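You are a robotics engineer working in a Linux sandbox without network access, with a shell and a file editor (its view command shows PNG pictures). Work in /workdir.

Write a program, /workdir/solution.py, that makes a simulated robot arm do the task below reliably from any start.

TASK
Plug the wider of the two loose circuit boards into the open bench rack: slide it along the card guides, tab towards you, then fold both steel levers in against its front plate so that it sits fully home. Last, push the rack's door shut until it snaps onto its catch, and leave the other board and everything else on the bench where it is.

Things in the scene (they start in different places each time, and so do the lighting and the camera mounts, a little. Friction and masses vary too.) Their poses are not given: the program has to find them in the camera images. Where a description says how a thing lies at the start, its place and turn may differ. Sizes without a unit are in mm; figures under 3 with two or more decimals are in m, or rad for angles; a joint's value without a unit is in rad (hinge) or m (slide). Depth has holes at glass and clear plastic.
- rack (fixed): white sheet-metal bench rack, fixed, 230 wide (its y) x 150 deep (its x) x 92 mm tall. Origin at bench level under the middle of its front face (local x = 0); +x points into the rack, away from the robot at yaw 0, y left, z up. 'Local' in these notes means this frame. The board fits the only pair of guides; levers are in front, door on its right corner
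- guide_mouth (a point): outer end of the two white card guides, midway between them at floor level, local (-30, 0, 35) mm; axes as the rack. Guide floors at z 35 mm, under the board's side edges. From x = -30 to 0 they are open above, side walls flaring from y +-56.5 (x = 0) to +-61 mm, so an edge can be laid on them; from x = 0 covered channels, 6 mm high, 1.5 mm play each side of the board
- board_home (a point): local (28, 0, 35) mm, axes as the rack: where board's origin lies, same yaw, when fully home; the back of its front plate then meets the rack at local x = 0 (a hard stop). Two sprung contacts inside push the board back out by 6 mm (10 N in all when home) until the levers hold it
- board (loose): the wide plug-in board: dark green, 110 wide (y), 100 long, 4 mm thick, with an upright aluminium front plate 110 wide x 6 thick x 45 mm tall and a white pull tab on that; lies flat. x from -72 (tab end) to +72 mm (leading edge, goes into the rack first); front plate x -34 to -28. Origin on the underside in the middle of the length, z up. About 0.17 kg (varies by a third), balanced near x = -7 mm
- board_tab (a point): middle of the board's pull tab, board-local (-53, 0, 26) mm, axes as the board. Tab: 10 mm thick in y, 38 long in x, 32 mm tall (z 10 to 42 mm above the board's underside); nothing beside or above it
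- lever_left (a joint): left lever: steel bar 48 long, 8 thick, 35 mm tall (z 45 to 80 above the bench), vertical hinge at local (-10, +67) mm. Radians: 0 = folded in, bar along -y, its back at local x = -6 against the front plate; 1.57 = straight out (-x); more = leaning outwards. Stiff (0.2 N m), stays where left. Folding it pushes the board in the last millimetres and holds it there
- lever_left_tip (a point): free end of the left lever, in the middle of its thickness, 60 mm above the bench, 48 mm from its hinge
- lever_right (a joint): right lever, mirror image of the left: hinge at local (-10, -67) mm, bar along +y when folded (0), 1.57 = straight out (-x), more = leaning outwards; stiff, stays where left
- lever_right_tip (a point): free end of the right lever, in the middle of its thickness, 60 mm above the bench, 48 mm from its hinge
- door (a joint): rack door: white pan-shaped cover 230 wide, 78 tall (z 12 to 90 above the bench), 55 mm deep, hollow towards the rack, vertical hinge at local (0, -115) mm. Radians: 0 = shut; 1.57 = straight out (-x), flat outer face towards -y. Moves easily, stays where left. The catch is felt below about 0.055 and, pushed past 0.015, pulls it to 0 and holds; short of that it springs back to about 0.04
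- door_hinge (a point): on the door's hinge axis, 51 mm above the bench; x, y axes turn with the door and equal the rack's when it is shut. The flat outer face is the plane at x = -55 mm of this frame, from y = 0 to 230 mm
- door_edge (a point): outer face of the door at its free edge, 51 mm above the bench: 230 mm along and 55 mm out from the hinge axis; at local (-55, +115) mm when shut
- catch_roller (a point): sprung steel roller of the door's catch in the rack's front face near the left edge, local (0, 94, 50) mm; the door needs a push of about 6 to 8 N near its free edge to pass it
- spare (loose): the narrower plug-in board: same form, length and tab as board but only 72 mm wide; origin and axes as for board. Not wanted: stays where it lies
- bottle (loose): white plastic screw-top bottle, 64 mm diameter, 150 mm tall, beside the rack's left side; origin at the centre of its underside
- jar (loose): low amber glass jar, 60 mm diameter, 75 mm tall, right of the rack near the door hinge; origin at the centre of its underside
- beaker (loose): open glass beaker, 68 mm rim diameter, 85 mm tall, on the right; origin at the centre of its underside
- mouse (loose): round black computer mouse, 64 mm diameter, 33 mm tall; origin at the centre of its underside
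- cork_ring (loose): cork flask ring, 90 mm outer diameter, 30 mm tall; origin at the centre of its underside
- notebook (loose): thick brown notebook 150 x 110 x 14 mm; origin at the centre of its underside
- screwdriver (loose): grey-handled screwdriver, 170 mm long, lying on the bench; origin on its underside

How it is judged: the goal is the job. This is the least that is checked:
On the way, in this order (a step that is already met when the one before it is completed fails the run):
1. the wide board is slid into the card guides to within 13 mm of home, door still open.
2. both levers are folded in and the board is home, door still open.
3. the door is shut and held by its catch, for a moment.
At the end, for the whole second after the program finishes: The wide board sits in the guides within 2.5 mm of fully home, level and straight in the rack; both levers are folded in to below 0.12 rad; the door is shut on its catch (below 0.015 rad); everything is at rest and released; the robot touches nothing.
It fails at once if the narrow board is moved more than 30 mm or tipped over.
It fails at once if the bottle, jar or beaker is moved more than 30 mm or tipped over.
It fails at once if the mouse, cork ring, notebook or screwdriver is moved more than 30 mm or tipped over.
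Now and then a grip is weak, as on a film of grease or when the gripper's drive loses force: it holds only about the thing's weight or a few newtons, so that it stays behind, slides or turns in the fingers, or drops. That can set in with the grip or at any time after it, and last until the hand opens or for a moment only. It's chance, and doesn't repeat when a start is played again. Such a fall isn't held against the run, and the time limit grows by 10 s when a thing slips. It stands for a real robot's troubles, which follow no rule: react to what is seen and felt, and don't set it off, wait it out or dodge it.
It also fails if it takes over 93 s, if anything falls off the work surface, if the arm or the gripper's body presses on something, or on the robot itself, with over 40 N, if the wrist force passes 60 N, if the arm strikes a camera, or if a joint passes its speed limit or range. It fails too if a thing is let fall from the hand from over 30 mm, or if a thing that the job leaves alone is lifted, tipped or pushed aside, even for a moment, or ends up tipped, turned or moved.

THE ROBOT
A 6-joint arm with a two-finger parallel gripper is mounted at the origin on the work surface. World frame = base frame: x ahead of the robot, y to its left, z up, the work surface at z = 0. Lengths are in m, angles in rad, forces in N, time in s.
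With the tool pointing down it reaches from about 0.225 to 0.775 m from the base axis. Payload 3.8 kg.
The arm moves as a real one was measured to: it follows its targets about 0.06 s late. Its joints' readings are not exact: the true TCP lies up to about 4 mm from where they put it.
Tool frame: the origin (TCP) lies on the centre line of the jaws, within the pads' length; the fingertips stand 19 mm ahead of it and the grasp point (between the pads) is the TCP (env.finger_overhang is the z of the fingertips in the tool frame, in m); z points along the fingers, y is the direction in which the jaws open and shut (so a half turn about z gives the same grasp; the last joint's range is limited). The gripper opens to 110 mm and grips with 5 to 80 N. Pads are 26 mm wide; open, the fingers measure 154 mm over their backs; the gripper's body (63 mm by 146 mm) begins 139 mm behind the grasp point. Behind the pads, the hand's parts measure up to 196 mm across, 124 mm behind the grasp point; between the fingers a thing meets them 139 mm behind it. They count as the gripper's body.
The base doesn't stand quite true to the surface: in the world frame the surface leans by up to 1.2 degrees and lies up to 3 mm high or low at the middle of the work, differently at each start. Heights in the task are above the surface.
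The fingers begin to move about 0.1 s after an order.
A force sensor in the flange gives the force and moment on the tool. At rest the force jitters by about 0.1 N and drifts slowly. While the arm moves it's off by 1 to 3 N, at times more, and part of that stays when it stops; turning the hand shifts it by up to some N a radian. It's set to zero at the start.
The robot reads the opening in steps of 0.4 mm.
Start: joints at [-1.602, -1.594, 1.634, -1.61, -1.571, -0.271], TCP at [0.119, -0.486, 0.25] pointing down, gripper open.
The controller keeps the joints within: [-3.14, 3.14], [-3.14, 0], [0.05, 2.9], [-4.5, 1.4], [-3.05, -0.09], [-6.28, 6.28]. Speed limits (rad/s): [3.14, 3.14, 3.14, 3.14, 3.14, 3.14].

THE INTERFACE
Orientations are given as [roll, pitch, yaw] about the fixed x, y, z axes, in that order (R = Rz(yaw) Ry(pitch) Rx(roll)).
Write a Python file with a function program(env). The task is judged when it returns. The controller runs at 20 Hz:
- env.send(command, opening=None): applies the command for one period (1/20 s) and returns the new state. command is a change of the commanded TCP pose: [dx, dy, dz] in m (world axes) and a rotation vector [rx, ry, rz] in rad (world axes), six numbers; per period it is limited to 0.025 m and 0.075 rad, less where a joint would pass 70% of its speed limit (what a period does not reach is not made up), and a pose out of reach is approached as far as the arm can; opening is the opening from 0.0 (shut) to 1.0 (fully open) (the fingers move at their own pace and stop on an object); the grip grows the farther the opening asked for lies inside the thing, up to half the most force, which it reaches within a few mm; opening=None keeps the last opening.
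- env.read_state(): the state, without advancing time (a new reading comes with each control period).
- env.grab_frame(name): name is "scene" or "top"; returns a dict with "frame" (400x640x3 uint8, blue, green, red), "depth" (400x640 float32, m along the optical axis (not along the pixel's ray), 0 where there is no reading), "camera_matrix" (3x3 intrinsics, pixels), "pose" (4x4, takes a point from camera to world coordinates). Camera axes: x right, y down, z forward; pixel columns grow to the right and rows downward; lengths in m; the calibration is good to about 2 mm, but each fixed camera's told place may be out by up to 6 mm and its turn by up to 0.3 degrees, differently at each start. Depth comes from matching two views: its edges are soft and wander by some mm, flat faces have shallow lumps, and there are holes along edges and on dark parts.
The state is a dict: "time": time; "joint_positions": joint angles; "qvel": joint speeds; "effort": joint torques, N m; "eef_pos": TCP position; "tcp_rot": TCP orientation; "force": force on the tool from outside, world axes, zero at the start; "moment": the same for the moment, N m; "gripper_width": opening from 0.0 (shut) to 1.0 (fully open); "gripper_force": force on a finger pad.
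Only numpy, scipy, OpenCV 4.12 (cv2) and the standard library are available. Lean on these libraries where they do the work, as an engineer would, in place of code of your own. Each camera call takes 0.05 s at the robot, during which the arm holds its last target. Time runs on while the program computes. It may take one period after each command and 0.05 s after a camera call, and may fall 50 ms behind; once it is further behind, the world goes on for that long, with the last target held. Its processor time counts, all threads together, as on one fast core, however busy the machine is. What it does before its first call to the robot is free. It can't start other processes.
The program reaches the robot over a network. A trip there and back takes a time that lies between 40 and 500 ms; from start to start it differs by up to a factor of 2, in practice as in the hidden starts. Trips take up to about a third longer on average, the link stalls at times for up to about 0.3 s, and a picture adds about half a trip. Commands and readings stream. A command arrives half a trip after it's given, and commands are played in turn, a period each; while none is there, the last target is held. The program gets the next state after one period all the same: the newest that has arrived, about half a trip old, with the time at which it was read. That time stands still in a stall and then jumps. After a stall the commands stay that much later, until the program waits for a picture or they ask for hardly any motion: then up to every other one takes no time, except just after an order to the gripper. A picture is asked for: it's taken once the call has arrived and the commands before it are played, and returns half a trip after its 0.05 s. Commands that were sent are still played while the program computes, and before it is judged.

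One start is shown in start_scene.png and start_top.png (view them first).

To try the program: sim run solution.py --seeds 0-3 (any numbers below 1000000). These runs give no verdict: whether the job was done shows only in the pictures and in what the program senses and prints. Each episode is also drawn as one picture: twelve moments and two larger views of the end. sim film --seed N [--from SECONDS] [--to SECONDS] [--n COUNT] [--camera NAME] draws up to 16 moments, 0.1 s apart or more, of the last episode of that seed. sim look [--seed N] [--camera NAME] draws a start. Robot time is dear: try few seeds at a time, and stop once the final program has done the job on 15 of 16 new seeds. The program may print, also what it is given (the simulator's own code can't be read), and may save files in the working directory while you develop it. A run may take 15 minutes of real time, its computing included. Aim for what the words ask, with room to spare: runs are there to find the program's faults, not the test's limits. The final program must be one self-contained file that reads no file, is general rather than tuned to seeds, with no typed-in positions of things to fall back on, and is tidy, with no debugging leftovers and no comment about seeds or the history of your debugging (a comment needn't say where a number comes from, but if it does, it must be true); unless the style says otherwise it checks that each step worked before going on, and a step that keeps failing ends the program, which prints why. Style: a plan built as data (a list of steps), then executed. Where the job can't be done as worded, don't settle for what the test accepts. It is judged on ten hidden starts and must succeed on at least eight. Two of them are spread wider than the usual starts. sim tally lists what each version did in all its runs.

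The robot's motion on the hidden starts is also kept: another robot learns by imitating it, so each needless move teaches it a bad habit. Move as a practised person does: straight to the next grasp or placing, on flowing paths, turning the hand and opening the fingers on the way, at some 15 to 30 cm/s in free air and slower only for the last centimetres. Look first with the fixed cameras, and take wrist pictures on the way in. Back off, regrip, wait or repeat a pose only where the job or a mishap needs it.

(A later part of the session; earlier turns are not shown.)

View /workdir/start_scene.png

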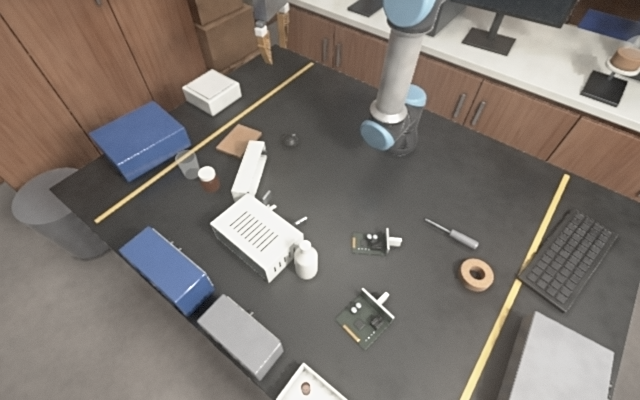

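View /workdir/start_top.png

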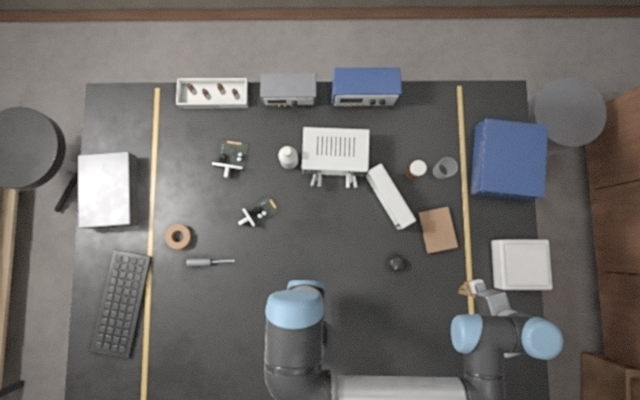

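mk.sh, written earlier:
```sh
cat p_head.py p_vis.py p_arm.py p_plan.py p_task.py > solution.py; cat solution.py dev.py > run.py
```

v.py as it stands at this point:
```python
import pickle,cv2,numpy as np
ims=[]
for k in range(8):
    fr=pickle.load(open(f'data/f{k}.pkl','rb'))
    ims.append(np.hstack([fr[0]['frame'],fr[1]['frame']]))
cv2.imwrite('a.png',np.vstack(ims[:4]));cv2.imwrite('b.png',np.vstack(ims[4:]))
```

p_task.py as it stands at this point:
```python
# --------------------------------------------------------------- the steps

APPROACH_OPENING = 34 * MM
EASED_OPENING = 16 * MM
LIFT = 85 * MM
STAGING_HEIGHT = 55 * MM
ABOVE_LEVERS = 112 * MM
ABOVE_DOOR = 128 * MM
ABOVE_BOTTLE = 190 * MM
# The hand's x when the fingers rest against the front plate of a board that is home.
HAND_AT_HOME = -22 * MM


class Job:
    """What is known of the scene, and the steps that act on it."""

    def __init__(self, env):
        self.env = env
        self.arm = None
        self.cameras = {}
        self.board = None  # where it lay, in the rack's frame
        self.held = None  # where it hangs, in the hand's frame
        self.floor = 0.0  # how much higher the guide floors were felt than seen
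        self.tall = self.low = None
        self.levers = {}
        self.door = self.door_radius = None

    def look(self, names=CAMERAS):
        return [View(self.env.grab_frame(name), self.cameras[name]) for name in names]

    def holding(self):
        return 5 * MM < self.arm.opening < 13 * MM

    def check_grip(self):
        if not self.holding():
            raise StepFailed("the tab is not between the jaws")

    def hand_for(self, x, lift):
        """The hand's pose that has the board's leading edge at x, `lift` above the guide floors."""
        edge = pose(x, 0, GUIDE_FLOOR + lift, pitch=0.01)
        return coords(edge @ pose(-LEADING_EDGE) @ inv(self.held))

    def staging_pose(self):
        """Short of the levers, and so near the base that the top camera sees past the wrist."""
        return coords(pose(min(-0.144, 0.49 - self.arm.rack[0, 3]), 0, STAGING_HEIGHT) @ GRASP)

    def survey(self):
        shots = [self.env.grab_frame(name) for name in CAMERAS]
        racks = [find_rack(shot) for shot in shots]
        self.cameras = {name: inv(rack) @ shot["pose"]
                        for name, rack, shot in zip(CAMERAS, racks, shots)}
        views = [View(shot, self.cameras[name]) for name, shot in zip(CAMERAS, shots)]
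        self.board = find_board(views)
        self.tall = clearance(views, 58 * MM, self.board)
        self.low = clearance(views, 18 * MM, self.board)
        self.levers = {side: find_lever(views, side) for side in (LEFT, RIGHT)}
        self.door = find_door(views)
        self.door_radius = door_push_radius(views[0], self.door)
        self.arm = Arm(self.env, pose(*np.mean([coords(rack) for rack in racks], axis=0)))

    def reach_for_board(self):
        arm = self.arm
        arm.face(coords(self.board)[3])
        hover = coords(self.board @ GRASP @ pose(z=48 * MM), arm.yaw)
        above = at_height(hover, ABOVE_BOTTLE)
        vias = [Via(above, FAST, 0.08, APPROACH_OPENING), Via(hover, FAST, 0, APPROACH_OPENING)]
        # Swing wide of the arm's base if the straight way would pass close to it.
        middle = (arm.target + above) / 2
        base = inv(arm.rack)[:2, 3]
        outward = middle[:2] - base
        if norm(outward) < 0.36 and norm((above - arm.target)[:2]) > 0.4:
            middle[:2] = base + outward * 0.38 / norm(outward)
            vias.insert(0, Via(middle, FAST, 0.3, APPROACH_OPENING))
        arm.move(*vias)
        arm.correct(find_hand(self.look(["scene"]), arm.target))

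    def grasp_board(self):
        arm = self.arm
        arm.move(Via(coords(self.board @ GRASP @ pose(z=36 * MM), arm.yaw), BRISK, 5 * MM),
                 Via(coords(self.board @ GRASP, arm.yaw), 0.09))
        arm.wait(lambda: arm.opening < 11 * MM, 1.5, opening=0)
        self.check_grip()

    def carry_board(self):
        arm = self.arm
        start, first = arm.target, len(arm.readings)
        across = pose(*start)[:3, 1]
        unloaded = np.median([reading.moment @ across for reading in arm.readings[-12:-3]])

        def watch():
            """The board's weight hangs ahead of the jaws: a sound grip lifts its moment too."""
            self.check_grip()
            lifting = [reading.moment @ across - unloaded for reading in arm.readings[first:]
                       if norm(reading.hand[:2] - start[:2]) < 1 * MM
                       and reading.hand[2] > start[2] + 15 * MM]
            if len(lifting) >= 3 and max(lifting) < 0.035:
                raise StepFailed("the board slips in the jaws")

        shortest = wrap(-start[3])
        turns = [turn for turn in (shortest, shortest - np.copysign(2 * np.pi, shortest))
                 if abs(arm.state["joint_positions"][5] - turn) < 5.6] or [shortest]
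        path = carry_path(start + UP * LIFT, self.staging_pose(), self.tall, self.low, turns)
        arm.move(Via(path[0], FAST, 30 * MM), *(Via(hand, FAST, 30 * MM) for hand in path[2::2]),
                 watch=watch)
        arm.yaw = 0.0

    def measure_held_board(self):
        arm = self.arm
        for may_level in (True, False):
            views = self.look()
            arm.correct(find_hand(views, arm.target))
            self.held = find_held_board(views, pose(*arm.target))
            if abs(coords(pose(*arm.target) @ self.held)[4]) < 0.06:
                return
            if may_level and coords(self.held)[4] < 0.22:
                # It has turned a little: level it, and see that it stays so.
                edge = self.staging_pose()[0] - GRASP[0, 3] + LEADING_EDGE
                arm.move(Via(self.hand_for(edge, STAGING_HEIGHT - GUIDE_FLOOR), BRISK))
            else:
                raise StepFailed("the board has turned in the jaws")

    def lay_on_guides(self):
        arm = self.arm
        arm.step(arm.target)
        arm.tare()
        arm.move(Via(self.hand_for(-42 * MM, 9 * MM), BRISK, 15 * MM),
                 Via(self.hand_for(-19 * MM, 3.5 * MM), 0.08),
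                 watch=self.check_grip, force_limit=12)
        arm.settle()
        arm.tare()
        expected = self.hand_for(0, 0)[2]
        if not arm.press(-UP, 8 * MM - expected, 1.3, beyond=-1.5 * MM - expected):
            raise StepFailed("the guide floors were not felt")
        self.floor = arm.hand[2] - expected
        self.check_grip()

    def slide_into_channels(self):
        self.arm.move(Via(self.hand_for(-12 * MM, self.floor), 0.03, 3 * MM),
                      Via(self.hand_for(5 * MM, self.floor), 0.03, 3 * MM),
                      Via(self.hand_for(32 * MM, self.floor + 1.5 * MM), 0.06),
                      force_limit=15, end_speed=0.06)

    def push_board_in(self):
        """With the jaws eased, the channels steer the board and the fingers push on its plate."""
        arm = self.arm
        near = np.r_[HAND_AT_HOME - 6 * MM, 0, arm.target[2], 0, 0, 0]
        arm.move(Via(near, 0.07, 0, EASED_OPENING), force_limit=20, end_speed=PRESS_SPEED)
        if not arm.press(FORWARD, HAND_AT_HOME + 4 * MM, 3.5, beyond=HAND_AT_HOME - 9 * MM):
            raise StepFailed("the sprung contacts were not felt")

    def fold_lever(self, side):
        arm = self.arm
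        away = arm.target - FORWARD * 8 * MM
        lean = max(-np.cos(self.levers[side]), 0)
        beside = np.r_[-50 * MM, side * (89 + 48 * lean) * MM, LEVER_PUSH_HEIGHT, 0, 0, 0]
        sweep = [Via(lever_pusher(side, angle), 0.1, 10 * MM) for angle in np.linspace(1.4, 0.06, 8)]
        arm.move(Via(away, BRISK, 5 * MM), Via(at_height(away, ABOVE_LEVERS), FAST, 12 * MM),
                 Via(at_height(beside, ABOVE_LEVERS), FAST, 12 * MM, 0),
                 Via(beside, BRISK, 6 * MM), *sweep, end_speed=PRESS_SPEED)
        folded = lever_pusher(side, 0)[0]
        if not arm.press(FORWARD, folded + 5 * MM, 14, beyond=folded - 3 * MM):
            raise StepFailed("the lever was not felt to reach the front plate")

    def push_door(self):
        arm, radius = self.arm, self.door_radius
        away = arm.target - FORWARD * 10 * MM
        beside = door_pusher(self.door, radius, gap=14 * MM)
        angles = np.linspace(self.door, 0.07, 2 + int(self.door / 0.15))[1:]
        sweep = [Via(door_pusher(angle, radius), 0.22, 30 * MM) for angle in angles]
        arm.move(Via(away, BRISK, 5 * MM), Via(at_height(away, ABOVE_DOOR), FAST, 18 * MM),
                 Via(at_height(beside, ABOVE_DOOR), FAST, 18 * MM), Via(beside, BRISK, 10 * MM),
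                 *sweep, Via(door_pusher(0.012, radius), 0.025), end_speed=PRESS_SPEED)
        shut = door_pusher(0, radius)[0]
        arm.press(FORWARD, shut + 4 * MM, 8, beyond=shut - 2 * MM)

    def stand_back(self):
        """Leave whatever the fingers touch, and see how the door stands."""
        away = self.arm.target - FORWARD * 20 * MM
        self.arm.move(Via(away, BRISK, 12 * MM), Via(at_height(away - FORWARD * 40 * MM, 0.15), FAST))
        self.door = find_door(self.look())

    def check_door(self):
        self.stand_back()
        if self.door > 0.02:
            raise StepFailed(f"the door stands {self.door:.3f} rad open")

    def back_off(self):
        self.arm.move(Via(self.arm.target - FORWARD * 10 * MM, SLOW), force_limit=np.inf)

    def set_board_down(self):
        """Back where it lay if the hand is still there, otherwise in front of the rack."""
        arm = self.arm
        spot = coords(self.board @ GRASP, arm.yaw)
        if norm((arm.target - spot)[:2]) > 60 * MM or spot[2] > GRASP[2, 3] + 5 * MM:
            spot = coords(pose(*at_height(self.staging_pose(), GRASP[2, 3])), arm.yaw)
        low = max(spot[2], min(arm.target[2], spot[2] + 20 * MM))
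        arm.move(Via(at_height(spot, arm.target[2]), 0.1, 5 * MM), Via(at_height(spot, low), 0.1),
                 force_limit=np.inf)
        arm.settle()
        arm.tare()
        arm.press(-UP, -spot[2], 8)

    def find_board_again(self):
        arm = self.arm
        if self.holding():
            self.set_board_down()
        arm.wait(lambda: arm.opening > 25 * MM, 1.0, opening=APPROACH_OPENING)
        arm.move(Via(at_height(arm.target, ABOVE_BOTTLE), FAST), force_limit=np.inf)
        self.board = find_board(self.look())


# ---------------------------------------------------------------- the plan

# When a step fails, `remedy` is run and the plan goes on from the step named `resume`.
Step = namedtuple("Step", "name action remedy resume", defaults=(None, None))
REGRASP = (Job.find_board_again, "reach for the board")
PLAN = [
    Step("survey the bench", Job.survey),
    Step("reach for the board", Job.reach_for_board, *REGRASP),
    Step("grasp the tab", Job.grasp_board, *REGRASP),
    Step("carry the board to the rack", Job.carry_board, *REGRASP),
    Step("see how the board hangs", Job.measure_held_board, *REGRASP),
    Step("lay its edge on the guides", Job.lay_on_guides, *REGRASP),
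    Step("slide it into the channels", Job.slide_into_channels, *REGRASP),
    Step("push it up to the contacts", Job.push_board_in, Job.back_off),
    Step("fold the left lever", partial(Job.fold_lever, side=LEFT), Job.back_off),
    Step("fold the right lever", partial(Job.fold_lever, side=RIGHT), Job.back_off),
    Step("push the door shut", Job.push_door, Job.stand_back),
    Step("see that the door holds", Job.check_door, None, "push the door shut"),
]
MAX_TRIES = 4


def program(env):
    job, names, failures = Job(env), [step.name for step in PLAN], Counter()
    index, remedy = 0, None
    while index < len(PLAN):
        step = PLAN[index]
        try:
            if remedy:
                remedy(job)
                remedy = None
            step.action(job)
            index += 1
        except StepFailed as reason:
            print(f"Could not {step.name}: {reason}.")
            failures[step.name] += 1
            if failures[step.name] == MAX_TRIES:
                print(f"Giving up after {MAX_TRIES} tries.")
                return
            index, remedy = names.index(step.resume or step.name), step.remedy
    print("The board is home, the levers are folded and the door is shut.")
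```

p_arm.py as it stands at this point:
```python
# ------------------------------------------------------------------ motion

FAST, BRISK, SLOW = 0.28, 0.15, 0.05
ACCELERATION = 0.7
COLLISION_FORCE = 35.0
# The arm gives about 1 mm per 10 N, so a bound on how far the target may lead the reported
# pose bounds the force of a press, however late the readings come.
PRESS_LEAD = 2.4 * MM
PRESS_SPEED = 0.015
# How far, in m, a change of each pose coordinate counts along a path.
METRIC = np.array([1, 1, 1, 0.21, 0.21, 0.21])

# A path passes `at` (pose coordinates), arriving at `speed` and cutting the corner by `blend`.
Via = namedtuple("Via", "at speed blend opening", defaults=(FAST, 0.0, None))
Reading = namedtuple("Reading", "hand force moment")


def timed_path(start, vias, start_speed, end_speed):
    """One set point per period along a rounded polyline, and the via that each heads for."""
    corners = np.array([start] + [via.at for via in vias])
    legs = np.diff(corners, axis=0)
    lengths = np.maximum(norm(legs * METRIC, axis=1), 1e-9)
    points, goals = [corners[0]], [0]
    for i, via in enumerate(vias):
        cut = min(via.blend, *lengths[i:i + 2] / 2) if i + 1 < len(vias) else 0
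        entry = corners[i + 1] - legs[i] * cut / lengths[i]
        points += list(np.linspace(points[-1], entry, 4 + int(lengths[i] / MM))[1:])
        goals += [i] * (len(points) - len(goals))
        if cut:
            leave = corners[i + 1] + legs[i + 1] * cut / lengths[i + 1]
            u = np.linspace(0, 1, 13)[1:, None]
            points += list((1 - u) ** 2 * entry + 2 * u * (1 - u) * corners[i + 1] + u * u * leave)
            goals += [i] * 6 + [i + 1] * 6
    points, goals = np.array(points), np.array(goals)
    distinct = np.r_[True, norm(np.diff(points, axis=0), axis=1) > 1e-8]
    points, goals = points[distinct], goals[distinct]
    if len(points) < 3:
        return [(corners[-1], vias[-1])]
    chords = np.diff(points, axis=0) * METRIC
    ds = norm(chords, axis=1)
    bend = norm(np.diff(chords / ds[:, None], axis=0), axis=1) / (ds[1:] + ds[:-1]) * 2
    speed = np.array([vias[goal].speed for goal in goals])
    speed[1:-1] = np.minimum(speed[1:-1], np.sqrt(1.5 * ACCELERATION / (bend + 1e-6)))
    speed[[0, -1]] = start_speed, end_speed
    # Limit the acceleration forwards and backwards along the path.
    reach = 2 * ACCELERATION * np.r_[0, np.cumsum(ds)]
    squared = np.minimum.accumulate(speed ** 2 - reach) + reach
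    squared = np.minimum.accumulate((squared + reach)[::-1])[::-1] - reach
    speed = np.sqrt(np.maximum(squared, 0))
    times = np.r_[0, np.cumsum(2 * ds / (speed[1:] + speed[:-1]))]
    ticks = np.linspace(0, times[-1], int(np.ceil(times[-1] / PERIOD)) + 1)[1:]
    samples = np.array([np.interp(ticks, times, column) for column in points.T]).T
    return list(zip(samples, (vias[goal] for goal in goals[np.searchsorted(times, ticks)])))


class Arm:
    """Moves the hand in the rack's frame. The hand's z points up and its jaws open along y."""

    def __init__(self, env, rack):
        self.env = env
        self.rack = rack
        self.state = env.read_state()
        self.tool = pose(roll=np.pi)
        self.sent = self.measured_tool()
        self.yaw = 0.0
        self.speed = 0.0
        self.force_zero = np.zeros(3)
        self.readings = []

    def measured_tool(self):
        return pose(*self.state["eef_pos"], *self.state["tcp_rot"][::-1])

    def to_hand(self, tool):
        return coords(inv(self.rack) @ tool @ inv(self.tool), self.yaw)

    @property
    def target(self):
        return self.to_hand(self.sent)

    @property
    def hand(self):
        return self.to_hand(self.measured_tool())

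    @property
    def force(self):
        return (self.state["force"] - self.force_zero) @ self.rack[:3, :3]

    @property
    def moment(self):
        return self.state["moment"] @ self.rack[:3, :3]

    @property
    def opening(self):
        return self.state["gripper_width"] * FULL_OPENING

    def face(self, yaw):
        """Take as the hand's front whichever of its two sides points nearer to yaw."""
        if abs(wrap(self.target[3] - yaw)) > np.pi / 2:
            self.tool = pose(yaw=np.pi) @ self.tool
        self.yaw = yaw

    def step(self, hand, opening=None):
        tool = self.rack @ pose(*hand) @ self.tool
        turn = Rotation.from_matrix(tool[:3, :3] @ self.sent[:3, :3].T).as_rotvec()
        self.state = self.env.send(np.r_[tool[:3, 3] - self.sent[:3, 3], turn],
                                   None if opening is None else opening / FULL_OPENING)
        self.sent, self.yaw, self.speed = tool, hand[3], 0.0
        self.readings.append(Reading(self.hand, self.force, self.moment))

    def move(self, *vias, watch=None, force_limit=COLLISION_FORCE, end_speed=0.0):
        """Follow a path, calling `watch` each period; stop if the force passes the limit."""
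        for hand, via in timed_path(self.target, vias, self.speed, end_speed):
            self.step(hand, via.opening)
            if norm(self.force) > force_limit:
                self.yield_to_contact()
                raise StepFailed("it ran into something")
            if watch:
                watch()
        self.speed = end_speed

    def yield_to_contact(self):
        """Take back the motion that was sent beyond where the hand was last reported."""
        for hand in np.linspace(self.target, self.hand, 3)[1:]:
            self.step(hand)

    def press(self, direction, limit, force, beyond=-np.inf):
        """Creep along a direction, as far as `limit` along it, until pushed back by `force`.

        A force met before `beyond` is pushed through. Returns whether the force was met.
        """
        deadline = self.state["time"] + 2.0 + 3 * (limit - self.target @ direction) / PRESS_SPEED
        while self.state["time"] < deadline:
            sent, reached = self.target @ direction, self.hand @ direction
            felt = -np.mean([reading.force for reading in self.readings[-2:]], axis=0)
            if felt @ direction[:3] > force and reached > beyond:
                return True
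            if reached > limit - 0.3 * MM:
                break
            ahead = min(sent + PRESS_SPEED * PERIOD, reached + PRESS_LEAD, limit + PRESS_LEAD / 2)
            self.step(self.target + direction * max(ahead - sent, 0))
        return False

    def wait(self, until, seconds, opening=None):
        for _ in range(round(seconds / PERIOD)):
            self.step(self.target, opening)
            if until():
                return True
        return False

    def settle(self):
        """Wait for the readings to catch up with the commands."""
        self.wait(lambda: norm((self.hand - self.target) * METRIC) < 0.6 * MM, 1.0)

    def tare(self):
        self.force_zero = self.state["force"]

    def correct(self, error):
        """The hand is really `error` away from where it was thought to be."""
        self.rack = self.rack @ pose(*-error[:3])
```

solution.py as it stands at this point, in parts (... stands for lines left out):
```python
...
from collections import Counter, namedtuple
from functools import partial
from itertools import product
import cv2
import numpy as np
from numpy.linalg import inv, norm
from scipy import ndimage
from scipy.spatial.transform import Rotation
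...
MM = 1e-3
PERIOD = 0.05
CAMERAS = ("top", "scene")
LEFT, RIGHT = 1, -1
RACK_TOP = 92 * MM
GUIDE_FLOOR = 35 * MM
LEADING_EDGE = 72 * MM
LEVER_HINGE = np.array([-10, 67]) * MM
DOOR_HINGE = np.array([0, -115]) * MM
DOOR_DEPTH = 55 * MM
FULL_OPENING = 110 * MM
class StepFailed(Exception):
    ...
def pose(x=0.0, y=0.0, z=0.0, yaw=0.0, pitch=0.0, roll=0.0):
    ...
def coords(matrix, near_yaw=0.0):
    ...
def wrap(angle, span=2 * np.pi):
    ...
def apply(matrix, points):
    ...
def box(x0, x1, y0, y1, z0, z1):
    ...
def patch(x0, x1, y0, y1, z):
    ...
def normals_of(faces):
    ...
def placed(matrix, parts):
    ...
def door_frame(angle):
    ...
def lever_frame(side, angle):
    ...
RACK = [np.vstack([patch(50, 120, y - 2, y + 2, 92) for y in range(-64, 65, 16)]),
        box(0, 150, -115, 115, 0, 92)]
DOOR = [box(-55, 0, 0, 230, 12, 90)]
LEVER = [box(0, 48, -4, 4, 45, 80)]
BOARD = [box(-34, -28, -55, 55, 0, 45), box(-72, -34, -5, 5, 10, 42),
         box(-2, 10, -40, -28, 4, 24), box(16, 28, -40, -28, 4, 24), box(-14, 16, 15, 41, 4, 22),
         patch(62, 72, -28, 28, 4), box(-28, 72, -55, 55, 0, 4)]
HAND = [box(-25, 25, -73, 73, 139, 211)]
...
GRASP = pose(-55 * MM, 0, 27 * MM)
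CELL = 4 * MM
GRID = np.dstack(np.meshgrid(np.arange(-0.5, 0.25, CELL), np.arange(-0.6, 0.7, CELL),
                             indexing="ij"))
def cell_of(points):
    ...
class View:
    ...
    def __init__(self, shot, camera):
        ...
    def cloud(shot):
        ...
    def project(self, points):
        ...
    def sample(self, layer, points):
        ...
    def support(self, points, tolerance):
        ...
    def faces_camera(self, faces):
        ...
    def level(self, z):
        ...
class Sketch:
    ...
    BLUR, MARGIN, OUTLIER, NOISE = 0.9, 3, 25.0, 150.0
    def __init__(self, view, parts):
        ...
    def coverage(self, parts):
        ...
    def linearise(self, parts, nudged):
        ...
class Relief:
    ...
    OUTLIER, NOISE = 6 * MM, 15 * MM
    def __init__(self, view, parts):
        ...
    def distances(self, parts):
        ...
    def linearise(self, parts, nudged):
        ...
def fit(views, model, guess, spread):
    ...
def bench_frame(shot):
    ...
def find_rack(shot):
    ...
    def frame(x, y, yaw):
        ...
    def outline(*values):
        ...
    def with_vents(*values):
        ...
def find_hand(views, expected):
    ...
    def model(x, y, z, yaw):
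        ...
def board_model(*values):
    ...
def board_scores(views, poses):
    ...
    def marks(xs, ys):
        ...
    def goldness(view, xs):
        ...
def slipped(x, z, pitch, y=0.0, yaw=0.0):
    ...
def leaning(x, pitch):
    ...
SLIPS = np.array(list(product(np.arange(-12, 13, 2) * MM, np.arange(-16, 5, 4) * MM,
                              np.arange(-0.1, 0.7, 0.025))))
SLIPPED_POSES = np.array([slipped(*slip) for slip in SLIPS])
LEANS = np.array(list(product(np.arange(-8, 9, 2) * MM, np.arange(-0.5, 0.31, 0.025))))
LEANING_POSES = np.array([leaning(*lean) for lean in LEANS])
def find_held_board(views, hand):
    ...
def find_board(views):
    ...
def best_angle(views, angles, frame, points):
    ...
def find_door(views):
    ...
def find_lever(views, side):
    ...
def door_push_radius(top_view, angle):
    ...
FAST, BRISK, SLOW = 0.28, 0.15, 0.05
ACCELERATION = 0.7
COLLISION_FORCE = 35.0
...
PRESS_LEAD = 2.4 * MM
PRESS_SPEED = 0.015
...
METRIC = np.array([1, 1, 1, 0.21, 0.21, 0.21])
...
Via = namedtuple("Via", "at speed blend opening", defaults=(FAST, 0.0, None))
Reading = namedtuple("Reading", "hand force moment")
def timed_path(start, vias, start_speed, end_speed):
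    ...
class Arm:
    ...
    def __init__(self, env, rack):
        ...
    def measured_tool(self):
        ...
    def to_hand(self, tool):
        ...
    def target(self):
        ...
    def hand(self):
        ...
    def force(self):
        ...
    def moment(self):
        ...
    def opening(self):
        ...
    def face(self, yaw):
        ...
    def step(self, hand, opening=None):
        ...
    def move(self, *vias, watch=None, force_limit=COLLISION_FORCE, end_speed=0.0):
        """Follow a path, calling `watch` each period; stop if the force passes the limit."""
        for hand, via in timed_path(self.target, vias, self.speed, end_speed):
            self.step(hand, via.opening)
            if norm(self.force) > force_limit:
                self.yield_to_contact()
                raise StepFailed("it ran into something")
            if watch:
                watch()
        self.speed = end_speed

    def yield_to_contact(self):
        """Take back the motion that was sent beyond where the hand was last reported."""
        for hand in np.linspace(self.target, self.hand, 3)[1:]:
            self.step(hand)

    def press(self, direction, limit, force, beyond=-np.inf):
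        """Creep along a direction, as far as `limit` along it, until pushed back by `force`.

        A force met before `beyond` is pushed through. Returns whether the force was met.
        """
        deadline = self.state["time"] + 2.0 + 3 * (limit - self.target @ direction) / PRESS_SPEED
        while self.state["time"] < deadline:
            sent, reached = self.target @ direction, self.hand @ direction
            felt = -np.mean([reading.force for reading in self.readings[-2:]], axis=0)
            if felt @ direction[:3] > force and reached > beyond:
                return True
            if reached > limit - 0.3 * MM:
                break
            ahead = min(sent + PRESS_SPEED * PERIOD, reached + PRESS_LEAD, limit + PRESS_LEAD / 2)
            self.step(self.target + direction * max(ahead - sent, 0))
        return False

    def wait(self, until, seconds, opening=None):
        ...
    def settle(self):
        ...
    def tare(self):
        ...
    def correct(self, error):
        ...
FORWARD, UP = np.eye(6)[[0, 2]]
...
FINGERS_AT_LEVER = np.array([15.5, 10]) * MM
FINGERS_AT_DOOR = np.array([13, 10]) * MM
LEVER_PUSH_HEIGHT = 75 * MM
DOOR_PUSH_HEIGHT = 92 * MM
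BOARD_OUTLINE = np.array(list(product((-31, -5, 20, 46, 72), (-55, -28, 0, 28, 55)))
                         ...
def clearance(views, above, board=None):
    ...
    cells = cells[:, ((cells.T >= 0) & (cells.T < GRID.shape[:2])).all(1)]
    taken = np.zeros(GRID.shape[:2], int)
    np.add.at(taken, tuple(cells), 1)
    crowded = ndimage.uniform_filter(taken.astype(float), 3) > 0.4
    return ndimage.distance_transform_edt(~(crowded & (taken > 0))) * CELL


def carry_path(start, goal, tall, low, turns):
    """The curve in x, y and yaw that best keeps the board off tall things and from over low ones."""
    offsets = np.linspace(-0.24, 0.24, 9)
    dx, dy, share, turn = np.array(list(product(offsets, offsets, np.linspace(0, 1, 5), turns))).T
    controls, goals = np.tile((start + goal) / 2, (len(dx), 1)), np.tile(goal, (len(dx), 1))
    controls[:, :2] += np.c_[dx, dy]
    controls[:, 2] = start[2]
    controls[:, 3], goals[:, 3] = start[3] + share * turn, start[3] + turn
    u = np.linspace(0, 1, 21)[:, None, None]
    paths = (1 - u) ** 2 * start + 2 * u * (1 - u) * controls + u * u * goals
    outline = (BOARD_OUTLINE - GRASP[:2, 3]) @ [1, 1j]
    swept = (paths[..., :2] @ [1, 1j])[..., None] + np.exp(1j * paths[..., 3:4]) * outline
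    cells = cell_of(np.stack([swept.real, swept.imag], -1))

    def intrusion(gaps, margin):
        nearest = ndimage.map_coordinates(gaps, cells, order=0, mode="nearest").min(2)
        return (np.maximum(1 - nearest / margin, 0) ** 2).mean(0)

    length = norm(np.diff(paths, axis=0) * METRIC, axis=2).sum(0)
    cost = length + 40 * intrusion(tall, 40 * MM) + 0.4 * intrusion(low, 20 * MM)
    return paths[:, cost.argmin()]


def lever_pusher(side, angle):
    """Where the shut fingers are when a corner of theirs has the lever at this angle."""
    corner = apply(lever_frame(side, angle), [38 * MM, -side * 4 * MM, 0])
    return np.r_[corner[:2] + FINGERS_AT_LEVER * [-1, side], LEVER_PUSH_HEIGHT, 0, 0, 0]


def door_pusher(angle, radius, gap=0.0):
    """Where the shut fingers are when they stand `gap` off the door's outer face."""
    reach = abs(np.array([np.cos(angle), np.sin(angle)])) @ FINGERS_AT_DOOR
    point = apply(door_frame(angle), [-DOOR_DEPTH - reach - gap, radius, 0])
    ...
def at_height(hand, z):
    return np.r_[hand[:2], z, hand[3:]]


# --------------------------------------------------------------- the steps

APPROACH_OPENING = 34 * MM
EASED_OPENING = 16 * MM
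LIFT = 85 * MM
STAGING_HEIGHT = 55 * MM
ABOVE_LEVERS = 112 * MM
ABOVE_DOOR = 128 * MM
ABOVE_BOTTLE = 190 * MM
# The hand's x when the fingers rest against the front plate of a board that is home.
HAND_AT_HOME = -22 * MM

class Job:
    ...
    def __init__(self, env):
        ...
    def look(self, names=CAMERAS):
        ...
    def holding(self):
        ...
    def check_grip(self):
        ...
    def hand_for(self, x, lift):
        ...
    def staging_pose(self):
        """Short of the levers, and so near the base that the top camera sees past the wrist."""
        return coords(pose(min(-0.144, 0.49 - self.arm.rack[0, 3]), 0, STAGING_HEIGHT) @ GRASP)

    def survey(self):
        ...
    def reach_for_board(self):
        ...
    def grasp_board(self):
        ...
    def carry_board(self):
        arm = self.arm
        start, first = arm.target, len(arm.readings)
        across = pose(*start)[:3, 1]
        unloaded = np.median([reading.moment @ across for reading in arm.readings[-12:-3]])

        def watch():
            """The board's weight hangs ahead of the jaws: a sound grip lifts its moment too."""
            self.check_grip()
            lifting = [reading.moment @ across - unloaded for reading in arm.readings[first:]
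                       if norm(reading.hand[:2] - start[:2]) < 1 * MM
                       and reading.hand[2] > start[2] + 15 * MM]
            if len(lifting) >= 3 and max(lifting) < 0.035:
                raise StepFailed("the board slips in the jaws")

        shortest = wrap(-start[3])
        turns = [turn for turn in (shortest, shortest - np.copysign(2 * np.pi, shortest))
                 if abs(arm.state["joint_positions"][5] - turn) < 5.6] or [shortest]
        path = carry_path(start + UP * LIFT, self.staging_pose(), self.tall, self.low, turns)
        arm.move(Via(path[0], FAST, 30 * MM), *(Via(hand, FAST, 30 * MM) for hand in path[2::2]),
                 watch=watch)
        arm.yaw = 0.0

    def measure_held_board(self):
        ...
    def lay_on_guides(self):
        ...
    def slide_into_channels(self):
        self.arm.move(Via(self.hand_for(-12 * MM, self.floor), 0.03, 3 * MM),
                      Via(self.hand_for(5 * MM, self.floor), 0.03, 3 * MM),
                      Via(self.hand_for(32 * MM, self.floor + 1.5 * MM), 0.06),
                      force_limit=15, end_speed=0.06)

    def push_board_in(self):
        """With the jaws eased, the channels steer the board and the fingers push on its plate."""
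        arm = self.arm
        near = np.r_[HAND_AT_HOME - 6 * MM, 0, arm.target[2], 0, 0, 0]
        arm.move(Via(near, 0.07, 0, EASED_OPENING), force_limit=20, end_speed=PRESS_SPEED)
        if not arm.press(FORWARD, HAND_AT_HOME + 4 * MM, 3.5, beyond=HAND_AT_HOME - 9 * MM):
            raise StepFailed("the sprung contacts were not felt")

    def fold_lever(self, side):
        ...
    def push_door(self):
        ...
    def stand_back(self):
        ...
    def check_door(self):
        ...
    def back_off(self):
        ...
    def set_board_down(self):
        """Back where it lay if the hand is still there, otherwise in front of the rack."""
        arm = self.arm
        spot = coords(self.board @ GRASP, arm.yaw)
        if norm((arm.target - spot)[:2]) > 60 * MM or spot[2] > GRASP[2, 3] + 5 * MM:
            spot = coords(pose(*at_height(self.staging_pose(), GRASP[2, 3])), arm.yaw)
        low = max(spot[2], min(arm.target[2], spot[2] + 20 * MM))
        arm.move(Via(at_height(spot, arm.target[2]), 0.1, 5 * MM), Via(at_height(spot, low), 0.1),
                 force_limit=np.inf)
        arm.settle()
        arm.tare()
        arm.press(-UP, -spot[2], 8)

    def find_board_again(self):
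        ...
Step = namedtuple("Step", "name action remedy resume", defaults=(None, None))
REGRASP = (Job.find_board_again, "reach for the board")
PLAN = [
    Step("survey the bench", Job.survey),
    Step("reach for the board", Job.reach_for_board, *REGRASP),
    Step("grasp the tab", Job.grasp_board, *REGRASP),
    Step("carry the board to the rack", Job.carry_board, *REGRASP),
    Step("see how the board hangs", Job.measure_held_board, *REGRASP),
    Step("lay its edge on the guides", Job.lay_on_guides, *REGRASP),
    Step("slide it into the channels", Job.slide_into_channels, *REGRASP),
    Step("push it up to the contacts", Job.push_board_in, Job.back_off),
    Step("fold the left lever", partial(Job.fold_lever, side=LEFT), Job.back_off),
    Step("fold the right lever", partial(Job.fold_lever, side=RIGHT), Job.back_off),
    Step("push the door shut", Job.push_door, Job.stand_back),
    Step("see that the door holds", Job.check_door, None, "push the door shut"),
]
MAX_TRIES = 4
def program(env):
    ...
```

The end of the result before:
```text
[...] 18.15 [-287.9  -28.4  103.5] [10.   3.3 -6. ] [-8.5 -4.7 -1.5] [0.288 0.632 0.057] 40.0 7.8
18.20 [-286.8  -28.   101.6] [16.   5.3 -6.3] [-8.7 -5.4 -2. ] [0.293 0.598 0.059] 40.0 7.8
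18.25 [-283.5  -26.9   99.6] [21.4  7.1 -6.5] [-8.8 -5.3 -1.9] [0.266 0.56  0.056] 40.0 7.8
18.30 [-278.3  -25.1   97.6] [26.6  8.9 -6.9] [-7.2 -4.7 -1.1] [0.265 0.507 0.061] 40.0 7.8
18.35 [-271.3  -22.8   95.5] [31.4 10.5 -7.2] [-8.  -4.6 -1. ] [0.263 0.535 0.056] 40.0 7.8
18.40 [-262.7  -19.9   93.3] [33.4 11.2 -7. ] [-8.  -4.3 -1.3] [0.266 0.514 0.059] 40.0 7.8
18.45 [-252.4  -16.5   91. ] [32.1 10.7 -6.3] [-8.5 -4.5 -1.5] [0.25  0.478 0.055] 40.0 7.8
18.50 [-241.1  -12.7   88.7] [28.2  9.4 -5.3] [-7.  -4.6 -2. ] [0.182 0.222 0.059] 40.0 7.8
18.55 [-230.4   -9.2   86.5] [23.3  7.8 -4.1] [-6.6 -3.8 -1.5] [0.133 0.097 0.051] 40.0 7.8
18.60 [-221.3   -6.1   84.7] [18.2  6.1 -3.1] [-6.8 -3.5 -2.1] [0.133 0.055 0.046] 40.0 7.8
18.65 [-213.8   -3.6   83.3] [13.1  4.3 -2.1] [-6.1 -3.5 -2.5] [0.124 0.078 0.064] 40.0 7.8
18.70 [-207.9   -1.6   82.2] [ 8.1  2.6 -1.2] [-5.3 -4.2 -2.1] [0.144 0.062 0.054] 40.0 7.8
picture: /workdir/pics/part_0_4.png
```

```bash
cd /workdir; python3 - <<'E'
s=open('p_plan.py').read()
a=s.index('def carry_path');b=s.index('def lever_pusher')
s=s[:a]+'''def carry_path(start, goal, tall, low, turns):
    """The curve that best keeps the board away from tall things and from over low ones."""
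    offsets = np.linspace(-0.24, 0.24, 9)
    dx, dy, share, turn = np.array(list(product(offsets, offsets, np.linspace(0, 1, 5), turns))).T
    controls, goals = np.tile((start + goal) / 2, (len(dx), 1)), np.tile(goal, (len(dx), 1))
    controls[:, :2] += np.c_[dx, dy]
    controls[:, 3], goals[:, 3] = start[3] + share * turn, start[3] + turn
    u = np.linspace(0, 1, 21)[:, None, None]
    paths = (1 - u) ** 2 * start + 2 * u * (1 - u) * controls + u * u * goals
    # Points in the plane are complex numbers here.
    outline = (BOARD_OUTLINE - GRASP[:2, 3]) @ [1, 1j]
    swept = (paths[..., :2] @ [1, 1j])[..., None] + np.exp(1j * paths[..., 3:4]) * outline
    cells = cell_of(np.stack([swept.real, swept.imag], -1))
    to_tall, to_low = (ndimage.map_coordinates(gaps, cells, order=0, mode="nearest").min(2)
                       for gaps in (tall, low))
    toll = (1 + 80 * np.maximum(1 - to_tall / (40 * MM), 0) ** 2
            + 0.8 * np.maximum(1 - to_low / (20 * MM), 0) ** 2)
    best = (norm(np.gradient(paths, axis=0) * METRIC, axis=2) * toll).sum(0).argmin()
    path = paths[:, best]
    path[:, 2] = goal[2]
    over = np.flatnonzero(to_low[:-4, best] < 12 * MM)
    if len(over):
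        # Until it has passed them, stay so high that even a drooping board clears low things.
        path[:, 2] += np.interp(np.arange(len(path)), [over[-1], len(path) - 1], [55 * MM, 0])
    return path


'''+s[b:]
open('p_plan.py','w').write(s)
s=open('p_task.py').read()
s=s.replace("LIFT = 85 * MM\n","")
s=s.replace("carry_path(start + UP * LIFT,","carry_path(start,")
s=s.replace('''                       if norm(reading.hand[:2] - start[:2]) < 1 * MM
                       and reading.hand[2] > start[2] + 15 * MM]
            if len(lifting) >= 3 and max(lifting) < 0.035:''','''                       if 5 * MM < reading.hand[2] - start[2] < 32 * MM]
            if len(lifting) >= 3 and np.median(lifting) < 0.025:''')
s=s.replace("arm.move(Via(path[0], FAST, 30 * MM), *(Via(hand, FAST, 30 * MM) for hand in path[2::2]),\n                 watch=watch)","arm.move(*(Via(hand, FAST, 20 * MM) for hand in path[::2]), watch=watch)")
s=s.replace("min(-0.144, 0.49","min(-0.152, 0.49")
s=s.replace("spot = coords(pose(*at_height(self.staging_pose(), GRASP[2, 3])), arm.yaw)","spot = coords(pose(-0.14) @ GRASP, arm.yaw)")
s=s.replace("Via(self.hand_for(5 * MM, self.floor), 0.03","Via(self.hand_for(8 * MM, self.floor), 0.03")
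s=s.replace("force_limit=15, end_speed=0.06)","watch=self.check_grip, force_limit=8, end_speed=0.06)")
s=s.replace("force_limit=20, end","force_limit=14, end")
open('p_task.py','w').write(s)
s=open('p_arm.py').read()
s=s.replace('''                self.yield_to_contact()
''','''                self.step(self.hand)  # take back what was sent beyond the reported pose
''')
a=s.index('    def yield_to_contact');b=s.index('    def press(')
s=s[:a]+s[b:]
open('p_arm.py','w').write(s)
E
cat > t6.py <<'E'
exec(open('solution.py').read())
import pickle,time
np.set_printoptions(suppress=True,precision=3,linewidth=200)
ims=[]
for k in range(8):
    fr=pickle.load(open(f'data/f{k}.pkl','rb'))[:2]
    rs=[find_rack(f) for f in fr];vs=[View(f,inv(r)@f['pose']) for f,r in zip(fr,rs)];b=find_board(vs)
    tall,low=clearance(vs,.058,b),clearance(vs,.018,b)
    st=coords(b@GRASP);sh=wrap(-st[3]);t=time.time()
    P=carry_path(st,coords(pose(min(-.152,.49-rs[0][0,3]),0,.055)@GRASP),tall,low,[sh,sh-np.copysign(2*np.pi,sh)]);print(time.time()-t,(P[::2,2]*1e3).round(),P[-1,3]-st[3])
    im=np.full(tall.shape+(3,),255,np.uint8);im[low==0]=(200,200,0);im[tall==0]=0;im=cv2.resize(im,None,fx=3,fy=3,interpolation=0)
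    for p in P[::2]:
        q=apply(pose(*p)@inv(GRASP),np.array([[-72,0,0],[-31,0,0],[-31,55,0],[72,55,0],[72,-55,0],[-31,-55,0],[-31,0,0]])*MM)
        cv2.polylines(im,[(cell_of(q).T[:,::-1]*3+1).astype(np.int32)],False,(0,0,255))
    ims.append(im[::-1,::-1][:480,130:630])
cv2.imwrite('a.png',np.vstack([np.hstack(ims[:4]),np.hstack(ims[4:])]))
E
sh mk.sh; OMP_NUM_THREADS=1 python3 t6.py
```

View /workdir/a.png

```text
0.03171253204345703 [137. 137. 134. 127. 121. 114. 108. 101.  95.  88.  82.] 2.3129517534546213
0.026385784149169922 [137. 137. 137. 137. 137. 132. 122. 112. 102.  92.  82.] -2.1758574334734346
0.022711515426635742 [137. 137. 137. 137. 133. 124. 116. 107.  99.  90.  82.] -1.383820382267781
0.021729230880737305 [82. 82. 82. 82. 82. 82. 82. 82. 82. 82. 82.] -0.013318352985301374
0.02846217155456543 [137. 137. 137. 137. 137. 128. 119. 110. 100.  91.  82.] 1.8574866472091074
0.023897409439086914 [82. 82. 82. 82. 82. 82. 82. 82. 82. 82. 82.] -0.7685970527678041
0.02261805534362793 [82. 82. 82. 82. 82. 82. 82. 82. 82. 82. 82.] 2.89067101210634
0.025252819061279297 [137. 137. 137. 137. 129. 121. 113. 106.  98.  90.  82.] 2.353040273983762
```

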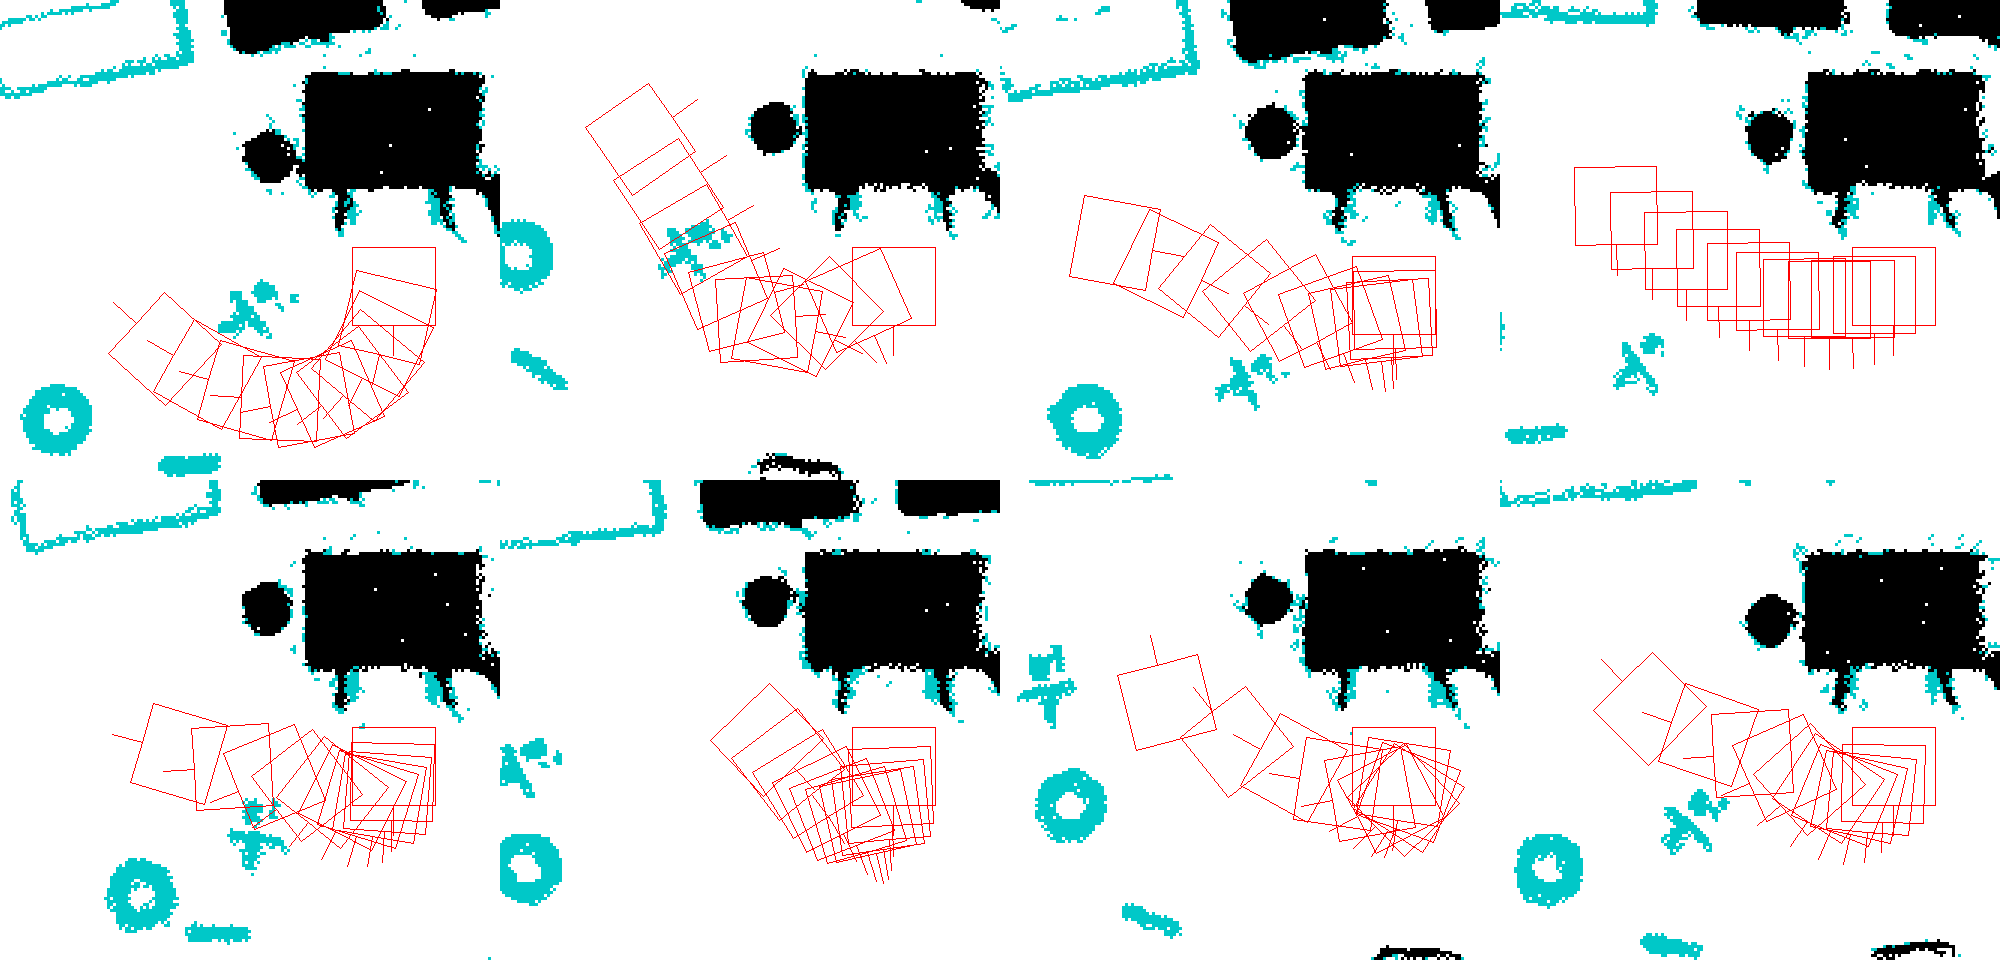

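```bash
cd /workdir; python3 - <<'E'
s=open('p_plan.py').read()
s=s.replace("def carry_path(start, goal, tall, low, turns):","def carry_path(start, goal, turns, tall, low, base):")
s=s.replace('''    toll = (1 + 80''','''    reach = norm(paths[..., :2] - base, axis=2)
    toll = (1 + 80''')
s=s.replace("(20 * MM), 0) ** 2)","(20 * MM), 0) ** 2\n            + 80 * ((reach < 0.27) | (reach > 0.77)))")
a=s.index("    path[:, 2] = goal[2]");b=s.index("    return path\n")
s=s[:a]+'''    # Until it has passed any low things, stay so high that even a drooping board clears them.
    over = np.flatnonzero(to_low[:-4, best] < 14 * MM)
    passed, extra = (over[-1], 55 * MM) if len(over) else (len(path) - 5, 12 * MM)
    path[:, 2] = goal[2] + np.interp(np.arange(len(path)), [passed, len(path) - 1], [extra, 0])
'''+s[b:]
open('p_plan.py','w').write(s)
s=open('p_task.py').read()
s=s.replace("self.tall, self.low, turns)","turns, self.tall, self.low, arm.base)")
s=s.replace("        base = inv(arm.rack)[:2, 3]\n        outward = middle[:2] - base","        outward = middle[:2] - arm.base").replace("= base + outward","= arm.base + outward")
open('p_task.py','w').write(s)
s=open('p_arm.py').read()
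s=s.replace('''    @property
    def target''','''    @property
    def base(self):
        return inv(self.rack)[:2, 3]

    @property
    def target''')
open('p_arm.py','w').write(s)
E
echo "{293708:('grasp',12,999,9.8),298884:('carry',28,8,12.5),293266:('slide',2,10,12.5)}" > faults.txt
sh mk.sh; cat run.py fault.py > runf.py; sim run runf.py --seeds 0-1; sim run runf.py --seeds 4-7
```

```text
seed 0: ran (28.29 s, 0.57 s of it while the program computed)
  peaks (forces smoothed over 0.04 s; joint_speed as a share of its limit): {'wrist_N': 21.38, 'joint_speed': 0.48}
  printed:
      0.72 find_board [-0.201   0.3208  0.     -2.313   0.      0.    ]
      0.78 find_door 1.9356
      0.78 door_push_radius 0.20500000000000002
      5.34 find_hand [-0.0003  0.0018  0.0008  0.0048]
      5.94 FAULT ('grasp', 12, 999, 9.8)
      10.17 find_hand [ 0.0005  0.0017  0.0005 -0.0042]
      10.28 find_held_board [0.0011 0.0005 0.0002 0.0082 0.0274 0.    ]
      11.78 press True at -61.3 limit -55.1 [-0.5  0.1  1.7]
      14.68 press True at -25.4 limit -18.0 [-3.9  0.4  3. ]
      17.68 press True at -28.6 limit -24.5 [-15.8  -1.7   7.4]
      20.73 press True at -28.2 limit -24.5 [-15.7   1.1   8. ]
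      25.73 press True at -68.1 limit -64.0 [-12.9  -0.9   8.9]
      26.89 find_door 0.0037
    The board is home, the levers are folded and the door is shut.
    log 293708
seed 1: ran (13.07 s, 0.99 s of it while the program computed)
  peaks (forces smoothed over 0.04 s; joint_speed as a share of its limit): {'wrist_N': 3.39, 'joint_speed': 0.26}
  printed:
      0.71 find_board [0.0768 0.3212 0.     2.1759 0.     0.    ]
      0.77 find_door 2.1065
      0.77 door_push_radius 0.20500000000000002
      5.03 find_hand [-0.0019  0.0079  0.0003  0.0035]
      7.48 FAULT ('carry', 28, 8, 12.5)
    Could not carry the board to the rack: the tab is not between the jaws.
    Could not reach for the board: the wide board is not in sight.
    Could not reach for the board: the wide board is not in sight.
    Could not reach for the board: the wide board is not in sight.
    Could not reach for the board: the wide board is not in sight.
    Giving up after 4 tries.
    log 298884
seed 0 drawn, picture: /workdir/pics/film_27_0.png
seed 1 drawn, picture: /workdir/pics/film_27_1.png
2 run
seed 4: ran (39.36 s, 0.9 s of it while the program computed)
  peaks (forces smoothed over 0.04 s; joint_speed as a share of its limit): {'wrist_N': 23.78, 'joint_speed': 0.45}
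  printed:
      0.72 find_board [-0.1085  0.306   0.     -1.8575  0.      0.    ]
      0.78 find_door 2.0819
      0.78 door_push_radius 0.20500000000000002
      5.54 find_hand [-0.0029  0.0013 -0.0014  0.0127]
      9.92 find_hand [-0.0016 -0.0007  0.0005  0.0114]
      10.03 find_held_board [0.0015 0.0012 0.0003 0.0114 0.0071 0.    ]
      11.49 press True at -61.4 limit -55.0 [-0.4 -0.2  1.6]
      11.58 FAULT ('slide', 2, 10, 12.5)
    Could not slide it into the channels: it ran into something.
      14.64 press False at -27.1 limit -27.0 [0.4 0.4 0.6]
      16.62 find_board [-0.0923  0.001   0.0136  0.0158 -0.3535  0.0096]
      18.01 find_hand [0.0005 0.0006 0.0002 0.0116]
      21.33 find_hand [ 0.0003 -0.0005 -0.0006  0.0133]
      21.47 find_held_board [-0.0028  0.0012 -0.0003  0.0109  0.0192 -0.    ]
      22.92 press True at -62.6 limit -55.6 [-0.  -0.2  1.6]
      25.62 press True at -25.9 limit -18.0 [-5.1 -0.4  3.4]
      28.52 press True at -28.9 limit -24.5 [-15.3  -1.8   6.9]
      31.51 press True at -28.7 limit -24.5 [-17.1  -0.4   7.8]
      36.71 press True at -68.2 limit -64.0 [-14.4  -1.3   7.7]
      38.02 find_door 0.0086
    The board is home, the levers are folded and the door is shut.
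    log 293266
seed 5: ran (27.7 s, 0.66 s of it while the program computed)
  peaks (forces smoothed over 0.04 s; joint_speed as a share of its limit): {'wrist_N': 20.7, 'joint_speed': 0.36}
  printed:
      0.85 find_board [-0.1105  0.1557  0.      0.7686  0.      0.    ]
      0.92 find_door 2.0876
      0.92 door_push_radius 0.20500000000000002
      4.53 find_hand [ 0.0004  0.0017  0.0019 -0.0016]
      8.00 find_hand [0.0019 0.0013 0.0001 0.0023]
      8.14 find_held_board [-0.0022  0.0011 -0.0005  0.0086  0.0139 -0.    ]
      9.84 press True at -61.5 limit -55.8 [-0.9  0.   1.8]
      12.89 press True at -24.2 limit -18.0 [-3.8  0.3  3.2]
      16.24 press True at -27.3 limit -24.5 [-14.9  -2.8   5.9]
      19.59 press True at -27.2 limit -24.5 [-14.9   2.2   7.3]
      24.99 press True at -66.7 limit -64.0 [-9.2 -0.5  5.9]
      26.27 find_door 0.0023
    The board is home, the levers are folded and the door is shut.
    log 286192
seed 6: ran (28.12 s, 0.53 s of it while the program computed)
  peaks (forces smoothed over 0.04 s; joint_speed as a share of its limit): {'wrist_N': 21.22, 'joint_speed': 0.48}
  printed:
      0.73 find_board [-0.0261  0.3073  0.     -2.8907  0.      0.    ]
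      0.80 find_door 2.1173
      0.80 door_push_radius 0.20500000000000002
      5.43 find_hand [-0.0024  0.0033 -0.0015  0.0164]
      10.59 find_hand [ 0.0016 -0.003   0.0004  0.0105]
      10.71 find_held_board [ 0.0022  0.0011  0.0003  0.0106 -0.0007 -0.    ]
      12.11 press True at -62.7 limit -55.0 [-1.5  0.4  1.3]
      14.76 press True at -28.2 limit -18.0 [-3.4  0.2  3.5]
      17.66 press True at -30.7 limit -24.5 [-16.6   2.    8.3]
      20.51 press True at -31.0 limit -24.5 [-15.   -0.8   7.8]
      25.56 press True at -69.9 limit -64.0 [-13.    0.2   8.7]
      26.77 find_door 0.0083
    The board is home, the levers are folded and the door is shut.
    log 332689
seed 7: ran (30.19 s, 0.59 s of it while the program computed)
  peaks (forces smoothed over 0.04 s; joint_speed as a share of its limit): {'wrist_N': 21.25, 'joint_speed': 0.48}
  printed:
      0.75 find_board [-0.0398  0.3394  0.     -2.353   0.      0.    ]
      0.81 find_door 2.1212
      0.81 door_push_radius 0.20500000000000002
      5.42 find_hand [-0.0043  0.0013  0.0002  0.0239]
      10.32 find_hand [ 0.003   0.0011  0.0007 -0.0025]
      10.46 find_held_board [ 0.0025  0.0012  0.0003  0.0161  0.0087 -0.    ]
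      12.41 press True at -60.9 limit -54.9 [-0.9  0.5  1.8]
      15.46 press True at -24.7 limit -18.0 [-3.4  0.9  2.9]
      18.81 press True at -27.2 limit -24.5 [-15.8  -2.4   6.9]
      22.16 press True at -27.3 limit -24.5 [-15.1   2.5   7. ]
      27.66 press True at -66.5 limit -64.0 [-12.7  -0.1   7.7]
      28.84 find_door 0.0053
    The board is home, the levers are folded and the door is shut.
    log 259591
seed 4 drawn, picture: /workdir/pics/film_31_4.png
seed 5 drawn, picture: /workdir/pics/film_31_5.png
seed 6 drawn, picture: /workdir/pics/film_31_6.png
seed 7 drawn, picture: /workdir/pics/film_31_7.png
4 run
```

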